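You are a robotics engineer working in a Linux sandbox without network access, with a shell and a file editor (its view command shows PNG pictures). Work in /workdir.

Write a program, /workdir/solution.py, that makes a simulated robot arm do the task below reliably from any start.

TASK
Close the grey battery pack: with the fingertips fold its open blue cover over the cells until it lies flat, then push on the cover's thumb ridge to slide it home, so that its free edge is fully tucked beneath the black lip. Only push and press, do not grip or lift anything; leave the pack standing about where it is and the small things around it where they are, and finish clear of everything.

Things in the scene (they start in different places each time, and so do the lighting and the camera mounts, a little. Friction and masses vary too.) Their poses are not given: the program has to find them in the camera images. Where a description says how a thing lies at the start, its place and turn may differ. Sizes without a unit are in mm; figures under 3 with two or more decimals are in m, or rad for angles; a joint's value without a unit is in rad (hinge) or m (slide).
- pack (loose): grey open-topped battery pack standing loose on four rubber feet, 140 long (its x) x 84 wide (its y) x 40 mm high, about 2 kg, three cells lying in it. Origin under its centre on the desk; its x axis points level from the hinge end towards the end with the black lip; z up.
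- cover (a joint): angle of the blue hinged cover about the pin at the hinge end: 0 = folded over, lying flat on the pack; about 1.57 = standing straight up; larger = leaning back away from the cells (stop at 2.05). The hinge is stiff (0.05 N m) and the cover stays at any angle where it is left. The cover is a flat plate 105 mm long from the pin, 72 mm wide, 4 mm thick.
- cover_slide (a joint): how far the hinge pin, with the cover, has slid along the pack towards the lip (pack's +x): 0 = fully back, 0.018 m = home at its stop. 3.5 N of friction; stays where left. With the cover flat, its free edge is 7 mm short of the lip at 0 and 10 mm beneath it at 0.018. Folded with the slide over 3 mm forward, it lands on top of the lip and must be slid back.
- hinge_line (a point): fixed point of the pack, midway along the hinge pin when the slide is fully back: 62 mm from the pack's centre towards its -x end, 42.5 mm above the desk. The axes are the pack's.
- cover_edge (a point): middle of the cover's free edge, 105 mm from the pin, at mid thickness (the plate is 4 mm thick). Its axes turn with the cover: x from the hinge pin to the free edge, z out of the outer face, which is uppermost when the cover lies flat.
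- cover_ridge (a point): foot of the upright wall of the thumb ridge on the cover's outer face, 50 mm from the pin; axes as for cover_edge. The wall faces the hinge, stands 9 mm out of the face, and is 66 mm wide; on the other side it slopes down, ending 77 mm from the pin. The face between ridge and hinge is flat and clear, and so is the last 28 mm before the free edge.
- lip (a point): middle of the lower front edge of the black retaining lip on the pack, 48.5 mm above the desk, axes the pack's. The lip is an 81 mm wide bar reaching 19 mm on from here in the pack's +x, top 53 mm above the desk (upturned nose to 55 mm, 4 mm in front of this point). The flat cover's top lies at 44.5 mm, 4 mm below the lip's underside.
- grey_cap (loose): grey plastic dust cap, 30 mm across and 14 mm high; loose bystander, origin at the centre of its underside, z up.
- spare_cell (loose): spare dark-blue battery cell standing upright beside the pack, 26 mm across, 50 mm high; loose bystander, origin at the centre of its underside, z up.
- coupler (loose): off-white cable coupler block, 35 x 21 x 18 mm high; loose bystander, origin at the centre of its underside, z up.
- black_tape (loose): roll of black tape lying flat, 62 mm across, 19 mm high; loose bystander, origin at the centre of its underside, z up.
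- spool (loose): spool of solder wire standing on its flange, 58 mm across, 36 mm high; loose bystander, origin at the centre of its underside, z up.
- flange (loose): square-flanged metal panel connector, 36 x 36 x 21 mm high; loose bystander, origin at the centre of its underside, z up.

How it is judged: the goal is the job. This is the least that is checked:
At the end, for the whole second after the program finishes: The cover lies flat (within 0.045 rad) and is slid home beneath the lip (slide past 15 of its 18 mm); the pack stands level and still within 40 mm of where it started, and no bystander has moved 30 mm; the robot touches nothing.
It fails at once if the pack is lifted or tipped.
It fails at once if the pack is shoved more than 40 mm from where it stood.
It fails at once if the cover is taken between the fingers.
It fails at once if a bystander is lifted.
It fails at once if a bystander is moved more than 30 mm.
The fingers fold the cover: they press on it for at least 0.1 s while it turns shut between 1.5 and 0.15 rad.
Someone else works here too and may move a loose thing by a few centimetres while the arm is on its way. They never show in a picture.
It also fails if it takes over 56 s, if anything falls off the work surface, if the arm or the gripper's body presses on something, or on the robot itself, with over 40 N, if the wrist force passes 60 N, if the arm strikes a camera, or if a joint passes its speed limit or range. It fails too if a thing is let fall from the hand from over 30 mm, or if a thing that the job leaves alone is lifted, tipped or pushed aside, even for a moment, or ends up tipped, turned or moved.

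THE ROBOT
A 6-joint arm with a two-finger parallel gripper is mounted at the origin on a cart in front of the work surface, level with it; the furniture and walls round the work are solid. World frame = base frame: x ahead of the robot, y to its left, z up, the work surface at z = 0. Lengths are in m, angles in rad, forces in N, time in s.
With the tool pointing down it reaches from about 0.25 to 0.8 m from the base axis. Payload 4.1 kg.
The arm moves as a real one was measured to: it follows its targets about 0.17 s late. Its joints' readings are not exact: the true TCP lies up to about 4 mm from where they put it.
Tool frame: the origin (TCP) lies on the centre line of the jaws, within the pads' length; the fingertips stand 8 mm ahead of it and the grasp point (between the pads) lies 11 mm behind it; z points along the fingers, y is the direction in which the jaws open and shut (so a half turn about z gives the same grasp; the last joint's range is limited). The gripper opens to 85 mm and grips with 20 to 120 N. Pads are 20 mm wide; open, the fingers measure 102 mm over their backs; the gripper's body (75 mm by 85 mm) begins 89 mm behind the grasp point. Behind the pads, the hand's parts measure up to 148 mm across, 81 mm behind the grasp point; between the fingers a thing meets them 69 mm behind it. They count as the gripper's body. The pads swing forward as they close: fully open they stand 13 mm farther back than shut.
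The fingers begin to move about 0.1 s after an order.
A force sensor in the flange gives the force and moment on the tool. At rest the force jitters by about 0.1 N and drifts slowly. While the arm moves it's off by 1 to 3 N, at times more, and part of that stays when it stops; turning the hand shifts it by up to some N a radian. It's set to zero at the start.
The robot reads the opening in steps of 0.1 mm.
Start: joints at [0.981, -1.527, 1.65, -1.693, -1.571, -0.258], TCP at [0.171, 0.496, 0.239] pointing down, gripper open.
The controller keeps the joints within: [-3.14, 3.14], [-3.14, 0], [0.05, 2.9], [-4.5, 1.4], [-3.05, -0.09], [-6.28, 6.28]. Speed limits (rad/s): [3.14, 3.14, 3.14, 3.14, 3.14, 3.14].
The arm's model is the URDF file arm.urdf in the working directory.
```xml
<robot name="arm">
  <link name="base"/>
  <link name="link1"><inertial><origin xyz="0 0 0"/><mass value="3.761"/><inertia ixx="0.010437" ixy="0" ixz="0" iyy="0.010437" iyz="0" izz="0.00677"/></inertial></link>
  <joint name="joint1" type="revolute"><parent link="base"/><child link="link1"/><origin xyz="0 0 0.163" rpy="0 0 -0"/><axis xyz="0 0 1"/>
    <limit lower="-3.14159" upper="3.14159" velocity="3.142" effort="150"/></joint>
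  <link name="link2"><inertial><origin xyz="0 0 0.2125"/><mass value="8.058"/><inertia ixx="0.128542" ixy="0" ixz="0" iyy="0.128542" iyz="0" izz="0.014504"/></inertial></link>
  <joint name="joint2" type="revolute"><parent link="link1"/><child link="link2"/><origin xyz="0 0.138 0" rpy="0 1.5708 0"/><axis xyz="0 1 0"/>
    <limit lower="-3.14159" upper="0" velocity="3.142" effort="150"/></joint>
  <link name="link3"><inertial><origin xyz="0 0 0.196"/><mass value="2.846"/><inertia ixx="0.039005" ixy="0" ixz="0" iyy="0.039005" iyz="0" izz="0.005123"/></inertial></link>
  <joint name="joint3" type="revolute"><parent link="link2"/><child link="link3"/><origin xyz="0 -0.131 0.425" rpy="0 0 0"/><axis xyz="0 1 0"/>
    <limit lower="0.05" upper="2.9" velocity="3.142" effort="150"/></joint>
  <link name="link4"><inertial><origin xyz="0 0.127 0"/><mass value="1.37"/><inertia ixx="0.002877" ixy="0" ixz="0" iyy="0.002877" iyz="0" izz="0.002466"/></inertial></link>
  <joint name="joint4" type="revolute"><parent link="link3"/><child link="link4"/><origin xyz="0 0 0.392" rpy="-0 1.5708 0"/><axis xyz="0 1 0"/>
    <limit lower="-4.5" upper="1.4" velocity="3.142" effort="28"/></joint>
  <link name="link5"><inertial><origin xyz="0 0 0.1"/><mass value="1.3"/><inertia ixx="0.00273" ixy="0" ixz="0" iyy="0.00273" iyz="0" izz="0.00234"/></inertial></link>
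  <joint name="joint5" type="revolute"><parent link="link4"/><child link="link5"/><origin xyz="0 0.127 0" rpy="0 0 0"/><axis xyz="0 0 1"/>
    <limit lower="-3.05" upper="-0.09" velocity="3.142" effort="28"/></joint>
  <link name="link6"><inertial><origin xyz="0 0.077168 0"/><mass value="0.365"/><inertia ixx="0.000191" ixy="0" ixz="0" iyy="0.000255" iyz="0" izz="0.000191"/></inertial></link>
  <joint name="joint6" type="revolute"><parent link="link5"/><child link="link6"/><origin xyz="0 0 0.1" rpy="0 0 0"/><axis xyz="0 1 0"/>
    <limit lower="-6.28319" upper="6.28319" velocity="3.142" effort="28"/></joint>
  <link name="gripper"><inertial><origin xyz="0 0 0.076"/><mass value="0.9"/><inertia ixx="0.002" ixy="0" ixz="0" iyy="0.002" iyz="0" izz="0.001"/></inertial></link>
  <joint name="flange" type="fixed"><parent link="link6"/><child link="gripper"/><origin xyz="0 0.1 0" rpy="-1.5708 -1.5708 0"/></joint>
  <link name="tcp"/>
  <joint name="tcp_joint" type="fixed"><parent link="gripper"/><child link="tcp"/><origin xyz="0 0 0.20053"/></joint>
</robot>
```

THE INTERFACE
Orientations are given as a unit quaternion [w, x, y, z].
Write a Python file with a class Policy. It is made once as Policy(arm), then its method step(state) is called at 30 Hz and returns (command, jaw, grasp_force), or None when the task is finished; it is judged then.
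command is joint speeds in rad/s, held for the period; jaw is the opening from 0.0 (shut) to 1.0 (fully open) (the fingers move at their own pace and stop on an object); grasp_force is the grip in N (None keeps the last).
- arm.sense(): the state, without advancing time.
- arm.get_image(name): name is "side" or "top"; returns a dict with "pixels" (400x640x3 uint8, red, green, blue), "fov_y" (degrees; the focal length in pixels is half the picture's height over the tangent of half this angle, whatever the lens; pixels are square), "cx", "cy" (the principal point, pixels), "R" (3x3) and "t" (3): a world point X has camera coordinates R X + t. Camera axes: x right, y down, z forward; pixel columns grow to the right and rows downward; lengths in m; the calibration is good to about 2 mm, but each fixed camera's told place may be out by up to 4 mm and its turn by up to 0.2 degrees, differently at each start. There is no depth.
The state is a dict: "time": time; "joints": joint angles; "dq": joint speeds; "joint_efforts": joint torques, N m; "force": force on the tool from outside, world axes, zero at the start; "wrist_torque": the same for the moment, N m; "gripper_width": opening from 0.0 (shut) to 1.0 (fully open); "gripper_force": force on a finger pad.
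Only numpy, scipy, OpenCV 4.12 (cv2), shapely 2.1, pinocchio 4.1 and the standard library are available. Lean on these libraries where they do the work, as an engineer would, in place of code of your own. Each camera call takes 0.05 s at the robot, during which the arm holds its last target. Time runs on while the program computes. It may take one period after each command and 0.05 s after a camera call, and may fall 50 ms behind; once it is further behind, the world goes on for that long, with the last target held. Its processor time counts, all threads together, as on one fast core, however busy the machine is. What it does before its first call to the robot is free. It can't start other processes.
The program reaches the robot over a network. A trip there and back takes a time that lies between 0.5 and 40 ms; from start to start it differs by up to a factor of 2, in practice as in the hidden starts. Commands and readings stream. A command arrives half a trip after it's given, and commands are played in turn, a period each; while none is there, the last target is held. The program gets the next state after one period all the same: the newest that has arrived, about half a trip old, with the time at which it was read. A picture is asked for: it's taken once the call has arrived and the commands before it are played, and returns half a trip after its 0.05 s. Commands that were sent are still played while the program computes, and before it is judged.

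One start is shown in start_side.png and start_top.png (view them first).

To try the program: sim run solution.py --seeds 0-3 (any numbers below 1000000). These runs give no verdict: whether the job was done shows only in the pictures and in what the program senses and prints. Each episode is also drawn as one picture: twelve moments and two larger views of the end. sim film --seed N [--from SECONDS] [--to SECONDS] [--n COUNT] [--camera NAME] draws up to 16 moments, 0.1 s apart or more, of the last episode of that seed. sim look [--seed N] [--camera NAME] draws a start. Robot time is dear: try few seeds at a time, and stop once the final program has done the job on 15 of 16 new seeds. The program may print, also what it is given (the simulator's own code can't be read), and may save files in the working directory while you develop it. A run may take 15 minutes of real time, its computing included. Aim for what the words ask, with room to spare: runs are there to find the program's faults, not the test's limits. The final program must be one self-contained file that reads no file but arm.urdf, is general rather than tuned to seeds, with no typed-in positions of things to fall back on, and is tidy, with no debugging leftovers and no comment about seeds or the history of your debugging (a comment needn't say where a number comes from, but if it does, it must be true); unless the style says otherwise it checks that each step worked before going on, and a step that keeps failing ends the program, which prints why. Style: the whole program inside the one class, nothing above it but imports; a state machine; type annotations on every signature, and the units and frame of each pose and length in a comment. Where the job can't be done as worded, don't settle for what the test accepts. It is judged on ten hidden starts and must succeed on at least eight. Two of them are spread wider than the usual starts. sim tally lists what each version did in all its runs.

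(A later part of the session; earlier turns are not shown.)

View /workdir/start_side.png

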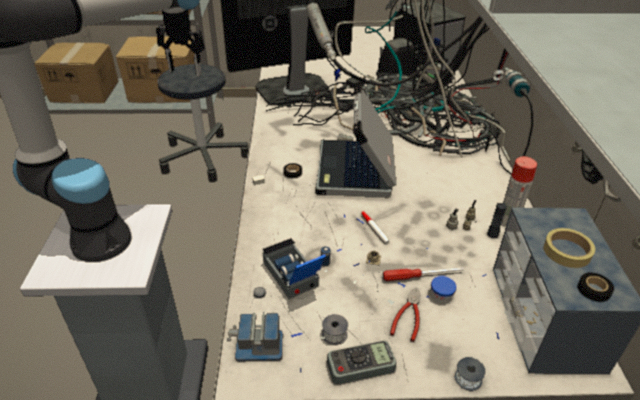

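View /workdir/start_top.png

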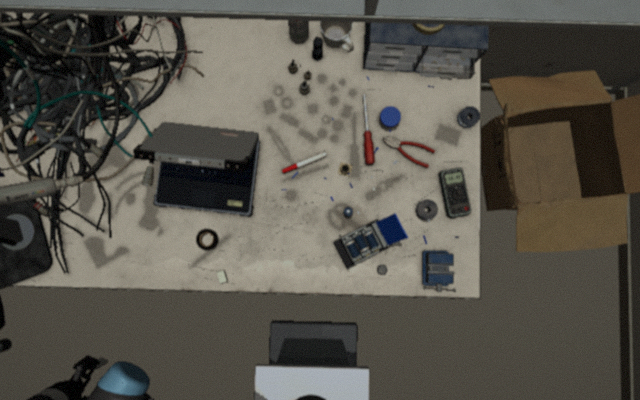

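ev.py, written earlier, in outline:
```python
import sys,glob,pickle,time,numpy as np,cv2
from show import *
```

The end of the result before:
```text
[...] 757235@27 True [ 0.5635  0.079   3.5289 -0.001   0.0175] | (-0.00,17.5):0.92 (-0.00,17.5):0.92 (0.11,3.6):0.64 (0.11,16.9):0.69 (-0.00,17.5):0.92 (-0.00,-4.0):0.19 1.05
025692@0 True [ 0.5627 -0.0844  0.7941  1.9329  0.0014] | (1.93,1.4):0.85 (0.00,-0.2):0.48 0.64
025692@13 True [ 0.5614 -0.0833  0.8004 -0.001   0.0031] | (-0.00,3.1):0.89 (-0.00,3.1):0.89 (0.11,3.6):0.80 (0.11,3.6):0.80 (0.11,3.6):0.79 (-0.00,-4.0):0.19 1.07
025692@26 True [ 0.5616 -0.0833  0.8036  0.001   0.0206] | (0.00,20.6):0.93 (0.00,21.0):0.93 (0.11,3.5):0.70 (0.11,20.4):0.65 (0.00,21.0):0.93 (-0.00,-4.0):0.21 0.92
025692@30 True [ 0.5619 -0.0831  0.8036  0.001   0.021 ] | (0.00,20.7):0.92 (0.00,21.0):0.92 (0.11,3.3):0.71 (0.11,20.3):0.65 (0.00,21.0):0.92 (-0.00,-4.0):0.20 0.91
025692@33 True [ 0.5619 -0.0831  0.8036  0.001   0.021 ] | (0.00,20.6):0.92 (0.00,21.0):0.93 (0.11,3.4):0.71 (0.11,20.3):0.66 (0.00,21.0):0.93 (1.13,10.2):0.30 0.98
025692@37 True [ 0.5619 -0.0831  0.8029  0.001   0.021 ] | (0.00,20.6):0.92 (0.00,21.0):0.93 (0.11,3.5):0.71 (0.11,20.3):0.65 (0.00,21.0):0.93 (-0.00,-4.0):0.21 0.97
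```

```bash
cd /workdir; export OMP_NUM_THREADS=1 OPENBLAS_NUM_THREADS=1; cat > prof.py <<'E'
from ev import *
for name,P,vs in sets(sys.argv[1:]):
    it=iter(vs);P.take_view=lambda n:next(it);P.find_pack()
    if P.pose[3]>.5: continue
    print(name,P.pose,P.shifts.ravel())
    for v,sh in zip(vs,P.shifts):
        i,uv,n,k=P.match_edges(v,P.pose,sh,2.5)[:4]
        r=((uv-sh-P.project(v,P.place(P.pose,P.points[i],P.on_cover[i])))*n).sum(1)
        y=abs(P.tangents[i,1])>.9;x=P.points[i,0]
        print('  ',v['name'],[(a,round(float(np.median(r[m])),2)) for a,m in (('rear',y&P.on_cover[i]&(x<.01)),('nose',y&P.on_lip[i]&(x<.05)),('lipend',y&P.on_lip[i]&(x>.05))) if m.any()])
    v=vs[0];xs=np.arange(-.08,.081,.002)
    pts=np.array([[x,y,.0445 if x<.044 else .053] for y in np.linspace(-.02,.02,9) for x in xs]);uv=(P.project(v,P.place(P.pose,pts,False))+P.shifts[0]).reshape(9,-1,2)
    pr=(P.sample(v['rgb'],uv).mean(0)*100).astype(int)
    for sl in (slice(0,24),slice(56,81)):
        print(np.vstack([np.round(xs*1e3).astype(int)[sl],pr[sl].T]))
E
python3 prof.py logs/*.pkl | head -48
```

```bash
cd /workdir; sim run dev.py --seeds 2-5 | grep -v 'fit '
```

```text
757235@13 [ 0.5646  0.0794  3.528  -0.001   0.001 ] [-0.7255  0.7156  0.7458  1.1525]
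   top [('rear', -0.13), ('nose', 0.19), ('lipend', 0.86)]
   side [('rear', 0.12), ('nose', -0.23)]
[[-80 -78 -76 -74 -72 -70 -68 -66 -64 -62 -60 -58 -56 -54 -52 -50 -48 -46 -44 -42 -40 -38 -36 -34]
 [ 93  90  90  89  84  77  70  67  68  65  55  40  29  24  23  23  23  23  23  23  23  23  23  24]
 [ 94  91  89  85  78  70  66  68  73  75  71  64  58  55  54  54  54  54  54  54  54  54  54  54]
 [ 97  96  93  87  79  71  70  73  84 100 113 121 123 122 120 120 120 120 120 120 120 120 120 120]]
[[ 32  34  36  38  40  42  44  46  48  50  52  54  56  58  60  62  64  66  68  70  72  74  76  78  80]
 [ 23  23  23  24  25  24  23  19  14  11  11  12  13  14  14  13  13  15  22  39  63  85  98 103 104]
 [ 53  53  54  55  54  49  41  29  18  12  11  13  14  14  14  14  14  15  22  39  63  85  98 104 104]
 [115 117 120 121 118 105  85  56  30  16  12  14  16  16  16  16  16  17  24  39  63  85  99 104 105]]
757235@27 [ 0.5635  0.079   3.5289 -0.001   0.0175] [-0.7096  0.7687  0.7982  1.1264]
   top [('rear', -0.04), ('nose', 0.11), ('lipend', 0.4)]
   side [('rear', 0.04), ('nose', 0.05)]
[[-80 -78 -76 -74 -72 -70 -68 -66 -64 -62 -60 -58 -56 -54 -52 -50 -48 -46 -44 -42 -40 -38 -36 -34]
 [ 91  90  89  86  80  73  68  65  64  64  64  65  65  64  61  56  56  58  53  42  31  24  23  24]
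 [ 92  90  87  81  73  68  67  67  67  67  67  68  68  67  63  59  60  66  69  64  59  55  54  54]
 [ 96  94  90  82  75  71  72  73  73  73  73  74  74  73  68  64  70  88 109 120 123 122 121 120]]
[[ 32  34  36  38  40  42  44  46  48  50  52  54  56  58  60  62  64  66  68  70  72  74  76  78  80]
 [ 18  20  22  23  23  22  18  14  11  11  12  13  13  13  13  13  13  18  31  54  77  94 102 104 104]
 [ 47  49  52  53  53  49  41  29  17  12  13  13  13  14  14  13  14  18  31  54  77  94 102 104 105]
 [108 111 115 116 115 106  90  62  35  18  14  15  15  16  16  15  16  20  32  53  77  94 102 105 105]]
025692@13 [ 0.5614 -0.0833  0.8004 -0.001   0.0031] [ 0.2617 -0.854  -0.7867 -0.0353]
   top [('rear', 0.05), ('nose', -0.01), ('lipend', 0.14)]
   side [('rear', -1.07), ('nose', -0.45), ('lipend', -0.15)]
[[-80 -78 -76 -74 -72 -70 -68 -66 -64 -62 -60 -58 -56 -54 -52 -50 -48 -46 -44 -42 -40 -38 -36 -34]
 [ 78  76  71  64  56  50  52  59  67  73  71  57  38  25  21  21  22  22  22  22  22  22  22  22]
 [ 77  75  69  60  49  44  50  60  69  77  79  73  61  52  49  49  49  49  49  49  49  50  50  50]
 [ 76  74  68  59  48  45  53  63  75  90 106 116 118 115 112 110 111 111 110 111 111 111 111 111]]
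[[ 32  34  36  38  40  42  44  46  48  50  52  54  56  58  60  62  64  66  68  70  72  74  76  78  80]
 [ 21  21  22  23  23  22  21  18  14  12  13  15  17  17  17  16  17  23  39  62  81  92  95  97  97]
 [ 47  47  49  50  50  48  41  30  20  13  13  15  17  18  17  17  18  23  39  62  81  93  97  97  98]
 [104 105 108 112 111 105  88  61  35  18  14  16  18  20  19  18  19  25  42  65  85  97 100 100  99]]
025692@26 [ 0.5616 -0.0833  0.8036  0.001   0.0206] [ 0.2568 -0.7981 -0.7329 -0.0624]
   top [('rear', 0.15), ('nose', -0.06), ('lipend', 0.11)]
   side [('rear', -0.72), ('nose', -0.35), ('lipend', -0.27)]
[[-80 -78 -76 -74 -72 -70 -68 -66 -64 -62 -60 -58 -56 -54 -52 -50 -48 -46 -44 -42 -40 -38 -36 -34]
 [ 78  76  71  62  55  50  52  58  63  65  64  64  65  65  64  60  56  58  62  57  42  27  21  21]
 [ 77  75  69  58  48  44  51  60  66  68  68  68  68  69  67  62  59  62  68  68  60  52  49  49]
 [ 75  73  67  57  47  45  54  64  71  73  72  72  73  73  71  66  63  70  87 102 109 110 110 110]]
[[ 32  34  36  38  40  42  44  46  48  50  52  54  56  58  60  62  64  66  68  70  72  74  76  78  80]
 [ 16  17  18  20  21  20  17  12  10  11  12  15  16  17  17  16  17  24  40  63  81  92  95  97  98]
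 [ 42  42  43  46  47  45  38  28  18  13  13  15  16  17  17  16  17  24  41  63  82  93  96  97  98]
 [101 100 100 102 105 102  89  66  40  21  14  15  18  19  19  18  19  25  43  66  85  97 100  99  99]]
025692@30 [ 0.5619 -0.0831  0.8036  0.001   0.021 ] [ 0.3217 -0.6876 -0.6398 -0.1424]
   top [('rear', 0.27), ('nose', -0.12), ('lipend', 0.1)]
   side [('rear', -0.34), ('nose', -0.19), ('lipend', -0.46)]
[[-80 -78 -76 -74 -72 -70 -68 -66 -64 -62 -60 -58 -56 -54 -52 -50 -48 -46 -44 -42 -40 -38 -36 -34]
```

```text
seed 2: ran (27.66 s, 1.45 s of it while the program computed)
  peaks (forces smoothed over 0.04 s; joint_speed as a share of its limit): {'wrist_N': 11.01, 'joint_speed': 0.34}
  printed:
      0.0 start 
    0.0 s: pack at [ 0.565 -0.055] m, yaw 1.12 rad, cover at 1.863 rad, slide 0.8 mm
      0.0 survey 
       check [-0.0002  0.0002 -0.0031 -0.0036 -0.    ] 0.82
      3.4 descend 
       check [-0.0007  0.0005  0.0013 -0.0018 -0.0003] 0.85
      4.8 begin_stroke 
      5.0 fold [0.   0.25]
      8.5 press_flat 
      11.0 withdraw 
    12.6 s: pack at [ 0.564 -0.057] m, yaw 1.13 rad, cover at -0.001 rad, slide 3.8 mm
      12.6 survey 
       check [-0.0001  0.0007  0.007   0.      0.0018] 0.89
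      14.8 descend 
       check [-0.0002  0.0003  0.0068  0.      0.0027] 0.91
      15.9 begin_stroke 
      16.2 touch_face 
      18.4 clear_face 
      19.1 push_ridge 
      23.1 leave_ridge 
      23.8 withdraw 
    25.4 s: pack at [ 0.564 -0.057] m, yaw 1.13 rad, cover at 0.001 rad, slide 21.6 mm
      25.4 survey 
    Done: the cover lies flat and is slid home.
    logs/r1799220060140223176.pkl
seed 3: ran (41.68 s, 2.17 s of it while the program computed)
  peaks (forces smoothed over 0.04 s; joint_speed as a share of its limit): {'wrist_N': 13.02, 'joint_speed': 0.31}
  printed:
      0.0 start 
    0.0 s: pack at [ 0.544 -0.1  ] m, yaw 3.05 rad, cover at 1.673 rad, slide -0.9 mm
      0.0 survey 
       check [ 0.0001 -0.0004 -0.0063  0.0001  0.0013] 0.87
      3.6 descend 
       check [ 0.0001 -0.0005 -0.0056 -0.      0.0012] 0.85
      5.0 begin_stroke 
      5.2 fold [0. 0.]
      8.0 press_flat 
      10.0 withdraw 
    11.6 s: pack at [ 0.545 -0.1  ] m, yaw 3.05 rad, cover at 0.001 rad, slide 2.2 mm
      11.6 survey 
       check [ 0.0003 -0.0002  0.011   0.      0.0007] 0.86
      13.9 descend 
       check [ 0.0004  0.0002  0.0131 -0.      0.0009] 0.78
      15.0 begin_stroke 
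      15.2 touch_face 
      17.5 clear_face 
      18.2 push_ridge 
      23.6 leave_ridge 
      24.3 withdraw 
    25.9 s: pack at [ 0.545 -0.1  ] m, yaw 3.06 rad, cover at 0.001 rad, slide 2.3 mm
      25.9 survey 
       check [-0.0002  0.0002  0.0219  0.     -0.0025] 0.43
    The pack is no longer where it was seen.
      28.1 descend 
      28.4 withdraw 
    30.0 s: pack at [ 0.544 -0.101] m, yaw 3.06 rad, cover at 0.110 rad, slide 4.0 mm
      30.0 survey 
       check [-0.0002 -0.0021  0.0155  0.      0.0009] 0.69
      32.1 descend 
       check [-0.0001 -0.0022  0.0192  0.      0.0009] 0.69
      33.2 begin_stroke 
      33.5 touch_slope 
      36.6 pull_back 
      38.1 withdraw 
    39.7 s: pack at [ 0.544 -0.1  ] m, yaw 3.05 rad, cover at 0.001 rad, slide 19.1 mm
      39.7 survey 
    Done: the cover lies flat and is slid home.
    logs/r1799220099751813574.pkl
seed 4: ran (27.16 s, 1.52 s of it while the program computed)
  peaks (forces smoothed over 0.04 s; joint_speed as a share of its limit): {'wrist_N': 10.53, 'joint_speed': 0.33}
  printed:
      0.0 start 
    0.0 s: pack at [ 0.479 -0.033] m, yaw 4.33 rad, cover at 1.809 rad, slide -0.5 mm
      0.0 survey 
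       check [ 0.0002 -0.     -0.0009 -0.0273  0.0004] 0.92
      2.9 descend 
       check [ 0.0001 -0.0001  0.     -0.0309  0.0001] 0.9
      4.3 begin_stroke 
      4.5 fold [0. 0.]
      7.6 press_flat 
      9.6 withdraw 
    11.2 s: pack at [ 0.479 -0.032] m, yaw 4.33 rad, cover at -0.001 rad, slide 2.6 mm
      11.2 survey 
       check [ 0.0001 -0.0001  0.0047  0.002  -0.0004] 0.92
      13.3 descend 
       check [ 0.0001 -0.0002  0.0064  0.002  -0.    ] 0.93
      14.5 begin_stroke 
      14.7 touch_face 
      16.9 clear_face 
      17.6 push_ridge 
      22.6 leave_ridge 
      23.3 withdraw 
    24.9 s: pack at [ 0.479 -0.033] m, yaw 4.33 rad, cover at -0.001 rad, slide 19.3 mm
      24.9 survey 
    Done: the cover lies flat and is slid home.
    logs/r1799220058770348303.pkl
seed 5: ran (27.84 s, 1.4 s of it while the program computed)
  peaks (forces smoothed over 0.04 s; joint_speed as a share of its limit): {'wrist_N': 11.76, 'joint_speed': 0.33}
  printed:
      0.0 start 
    0.0 s: pack at [ 0.624 -0.092] m, yaw 0.52 rad, cover at 1.926 rad, slide 0.3 mm
      0.0 survey 
       check [-0.     -0.     -0.0033  0.0051  0.0005] 0.9
      3.4 descend 
       check [-0.0004  0.0006 -0.0085 -0.0081  0.0001] 0.88
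      4.8 begin_stroke 
      5.1 fold [0. 0.]
      8.3 press_flat 
      10.7 withdraw 
    12.3 s: pack at [ 0.624 -0.092] m, yaw 0.52 rad, cover at -0.001 rad, slide 2.8 mm
      12.3 survey 
       check [-0.0001  0.0015  0.0116  0.      0.0006] 0.95
      14.6 descend 
       check [-0.      0.0012  0.0061  0.      0.0011] 0.92
      15.7 begin_stroke 
      15.9 touch_face 
      18.2 clear_face 
      18.9 push_ridge 
      23.4 leave_ridge 
      24.1 withdraw 
    25.7 s: pack at [ 0.625 -0.092] m, yaw 0.52 rad, cover at 0.001 rad, slide 19.2 mm
      25.7 survey 
    Done: the cover lies flat and is slid home.
    logs/r1799220064495536034.pkl
seed 2 drawn, picture: /workdir/pics/film_18_2.png
seed 3 drawn, picture: /workdir/pics/film_18_3.png
seed 4 drawn, picture: /workdir/pics/film_18_4.png
seed 5 drawn, picture: /workdir/pics/film_18_5.png
4 run
```

```bash
cd /workdir; export OMP_NUM_THREADS=1 OPENBLAS_NUM_THREADS=1; python3 ev.py logs/r17992200*.pkl; python3 - <<'E'
import pickle,numpy as np
np.set_printoptions(precision=4,suppress=True,linewidth=200)
L=pickle.load(open('logs/r1799220099751813574.pkl','rb'))
for p in L['poses']: print(round(p[0],1),p[1],p[2][0],p[2][2])
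E
cat > tr.py <<'E'
import pickle,numpy as np,sys
for f in sys.argv[1:]:
  R=pickle.load(open(f,'rb'))['rows'];out=[];i=0
  while i<len(R):
    j=i
    while j<len(R) and R[j][1]==R[i][1]: j+=1
    S=R[i:j];n=R[i][1];p=S[0][5];ax=np.array([np.cos(p[2]),np.sin(p[2]),0])
    F=np.array([r[4] for r in S])-np.mean([r[4] for r in R[max(i-3,0):i+1]],0);X=np.array([r[3][:3] for r in S])
    if n=='push_ridge':
        fx=-F@ax;x=(X-np.r_[p[:2],0])@ax;a=np.argmax(fx>2);b=np.argmax(fx>5.5);out.append(f'ridge@{1e3*(x[a]+.022):.1f} travel {1e3*(x[b]-x[a]):.1f} plateau {np.median(fx[a:b]):.1f} pk {fx.max():.1f}')
    if n in('press_flat','touch_face','touch_slope'): out.append(f'{n} z={1e3*X[np.argmax(F[:,2]>2.5),2]:.1f} pk {F[:,2].max():.1f}')
    if n in('fold','descend','survey','pull_back'): out.append(f'{n[:4]} {np.linalg.norm(F,axis=1).max():.1f}')
    i=j
  print(f[-10:-4],' | '.join(out))
E
python3 tr.py logs/*.pkl
```

View /workdir/pics/z.png

```text
348303@0 True [ 0.4786 -0.0326  4.3264  1.8089 -0.0005] | (1.81,-0.5):0.95 (1.72,-0.8):0.32 0.54
348303@11 True [ 0.4788 -0.0321  4.3305 -0.001   0.0026] | (-0.00,2.6):0.95 (-0.00,2.6):0.95 (0.11,2.5):0.93 (0.11,2.5):0.93 (-0.00,2.6):0.95 (1.73,-0.7):0.33 1.0
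348303@25 True [ 0.4786 -0.0326  4.3321 -0.001   0.0193] | (-0.00,19.3):0.96 (-0.00,19.3):0.96 (0.25,20.0):0.77 (0.11,19.8):0.78 (0.11,19.8):0.78 (1.73,0.2):0.31 0.97
223176@0 True [ 0.5646 -0.0554  1.1179  1.8634  0.0008] | (1.86,0.8):0.84 (1.18,14.4):0.27 0.67
223176@13 True [ 0.5639 -0.0569  1.1288 -0.001   0.0038] | (-0.00,3.8):0.92 (-0.00,3.9):0.92 (0.11,1.8):0.77 (0.11,1.8):0.76 (0.11,1.8):0.76 (1.18,14.0):0.28 0.92
223176@25 True [ 0.564  -0.057   1.1282  0.001   0.0216] | (0.00,0.9):0.76 (0.00,21.6):0.91 (0.11,2.3):0.71 (0.11,19.6):0.69 (0.11,2.3):0.70 (0.98,-4.0):0.25 0.81
536034@0 True [ 0.6245 -0.0918  0.5175  1.9261  0.0003] | (1.93,0.3):0.89 (1.17,10.7):0.28 0.66
536034@12 True [ 0.6238 -0.0924  0.5202 -0.001   0.0028] | (-0.00,2.7):0.92 (-0.00,2.8):0.93 (0.11,1.3):0.76 (0.11,1.3):0.76 (-0.00,2.7):0.92 (-0.00,-4.0):0.30 0.97
536034@26 True [ 0.6247 -0.0919  0.5223  0.001   0.0192] | (0.00,19.1):0.87 (0.00,19.2):0.89 (0.11,3.3):0.69 (0.11,19.4):0.65 (0.00,19.2):0.89 (1.17,12.1):0.28 0.96
813574@0 True [ 0.5444 -0.1003  3.0487  1.6731 -0.0009] | (1.67,-0.9):0.89 (-0.00,-4.0):0.21 0.58
813574@12 True [ 0.5449 -0.0998  3.0517  0.001   0.0022] | (0.00,2.2):0.92 (0.00,2.2):0.92 (0.11,1.6):0.86 (0.11,1.6):0.86 (0.00,2.2):0.92 (-0.00,-4.0):0.19 0.84
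813574@26 True [ 0.5446 -0.0998  3.0582  0.001   0.0023] | (0.00,2.3):0.73 (0.00,17.4):0.65 (0.11,4.0):0.73 (0.11,19.2):0.71 (0.00,17.4):0.65 (-0.00,-4.0):0.15 0.93
813574@30 True [ 0.5443 -0.101   3.0571  0.11    0.004 ] | (0.00,-1.5):0.72 (0.00,17.4):0.66 (0.11,4.0):0.72 (0.11,19.2):0.70 (0.00,17.4):0.66 (-0.00,-4.0):0.19 0.95
813574@40 True [ 0.5445 -0.0999  3.055   0.001   0.0191] | (0.00,19.1):0.91 (0.00,19.1):0.91 (0.11,4.0):0.73 (0.11,19.1):0.71 (0.00,19.1):0.91 (-0.00,-4.0):0.18 1.0
0.0 2.0 [ 0.5444 -0.1003  3.0487  1.6731 -0.0009] 0.8927754168028768
0.0 2.0 [ 0.6828  0.213   2.9854 -0.001  -0.004 ] 0.21344485749690212
3.6 6.0 [ 0.5445 -0.1007  3.0424  1.6732  0.0004] 0.8650666666666667
5.0 6.0 [ 0.5445 -0.1008  3.0431  1.6731  0.0003] 0.8520935290918977
11.6 2.0 [ 0.5449 -0.0998  3.0518  0.001   0.0022] 0.9239510489510492
11.6 2.0 [ 0.5449 -0.0998  3.0517  0.001   0.0022] 0.9246935201401052
11.6 2.0 [ 0.5447 -0.101   3.0568  0.11    0.0016] 0.8608746697974758
11.6 2.0 [ 0.5447 -0.101   3.0568  0.11    0.0016] 0.8608746697974758
11.6 2.0 [ 0.5449 -0.0998  3.0518  0.001   0.0022] 0.9239510489510492
11.6 2.0 [ 0.6834  0.2134  2.9966 -0.001  -0.004 ] 0.19277108433734938
13.9 6.0 [ 0.5452 -0.1     3.0627  0.001   0.003 ] 0.8624641833810889
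15.0 6.0 [ 0.5453 -0.0996  3.0647  0.001   0.0031] 0.784674329501916
25.9 2.0 [ 0.5446 -0.0998  3.0582  0.001   0.0023] 0.7311720698254364
25.9 2.0 [ 0.5433 -0.1002  2.9781  0.001   0.0174] 0.651510230594349
25.9 2.0 [ 0.5443 -0.101   3.0573  0.11    0.004 ] 0.7266862170087975
25.9 2.0 [ 0.5442 -0.1011  3.0593  0.11    0.0192] 0.7054965646470956
25.9 2.0 [ 0.5433 -0.1001  2.9797  0.001   0.0174] 0.6534589152322182
25.9 2.0 [ 0.6849  0.2169  3.0646 -0.001  -0.004 ] 0.1524371313256752
28.1 6.0 [ 0.5444 -0.0997  3.0801  0.001  -0.0002] 0.4322200392927307
30.0 2.0 [ 0.5446 -0.0997  3.0576  0.001  -0.0015] 0.719308357348703
30.0 2.0 [ 0.5433 -0.1002  2.9783  0.001   0.0174] 0.6557323806430659
30.0 2.0 [ 0.5443 -0.101   3.0571  0.11    0.004 ] 0.7240469208211143
30.0 2.0 [ 0.5442 -0.1011  3.0591  0.11    0.0192] 0.7036227357901311
30.0 2.0 [ 0.5433 -0.1001  2.9801  0.001   0.0174] 0.6589801883728483
30.0 2.0 [ 0.6808  0.2133  2.9866 -0.001  -0.004 ] 0.19034354688950786
32.1 6.0 [ 0.5442 -0.1031  3.0726  0.11    0.0049] 0.6896329684481648
33.2 6.0 [ 0.5442 -0.1032  3.0763  0.11    0.0049] 0.6909841706813489
39.7 2.0 [ 0.5444 -0.0999  3.0549  0.001   0.0191] 0.9144657863145258
39.7 2.0 [ 0.5445 -0.0999  3.055   0.001   0.0191] 0.9147982062780269
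39.7 2.0 [ 0.5443 -0.1011  3.0565  0.11    0.004 ] 0.7266862170087975
39.7 2.0 [ 0.5442 -0.1011  3.0574  0.11    0.0191] 0.7058455767427322
39.7 2.0 [ 0.5445 -0.0999  3.055   0.001   0.0191] 0.9147982062780269
39.7 2.0 [ 0.6838  0.2169  2.9758 -0.001  -0.004 ] 0.17940813810110975
757235 surv 7.9 | desc 0.8 | fold 4.9 | press_flat z=49.1 pk 6.8 | surv 3.8 | desc 1.1 | touch_face z=42.5 pk 10.0 | ridge@3.7 travel 17.8 plateau 4.0 pk 10.6 | surv 0.5
025692 surv 5.5 | desc 1.4 | fold 1.6 | press_flat z=46.3 pk 6.1 | surv 2.8 | desc 0.9 | touch_face z=42.7 pk 9.1 | ridge@0.2 travel 17.0 plateau 3.6 pk 11.3 | surv 3.0 | desc 0.3 | surv 2.7 | desc 0.2 | surv 2.8 | desc 0.2 | surv 0.3
348303 surv 2.8 | desc 1.3 | fold 1.7 | press_flat z=48.6 pk 6.7 | surv 2.6 | desc 0.8 | touch_face z=42.7 pk 11.1 | ridge@3.0 travel 17.3 plateau 3.6 pk 11.2 | surv 0.2
223176 surv 2.5 | desc 1.3 | fold 1.7 | press_flat z=45.4 pk 6.3 | surv 2.9 | desc 1.2 | touch_face z=42.6 pk 11.7 | ridge@-2.9 travel 17.2 plateau 4.0 pk 11.4 | surv 0.5
536034 surv 4.6 | desc 1.7 | fold 1.6 | press_flat z=46.6 pk 6.0 | surv 2.8 | desc 1.0 | touch_face z=42.6 pk 10.5 | ridge@-0.6 travel 17.8 plateau 3.6 pk 11.5 | surv 0.4
813574 surv 4.2 | desc 1.0 | fold 1.5 | press_flat z=49.3 pk 6.5 | surv 2.9 | desc 1.0 | touch_face z=42.5 pk 10.2 | ridge@4.9 travel 17.8 plateau 3.8 pk 11.7 | surv 2.7 | desc 0.2 | surv 2.6 | desc 1.2 | touch_slope z=51.4 pk 13.4 | pull 2.5 | surv 0.2
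```

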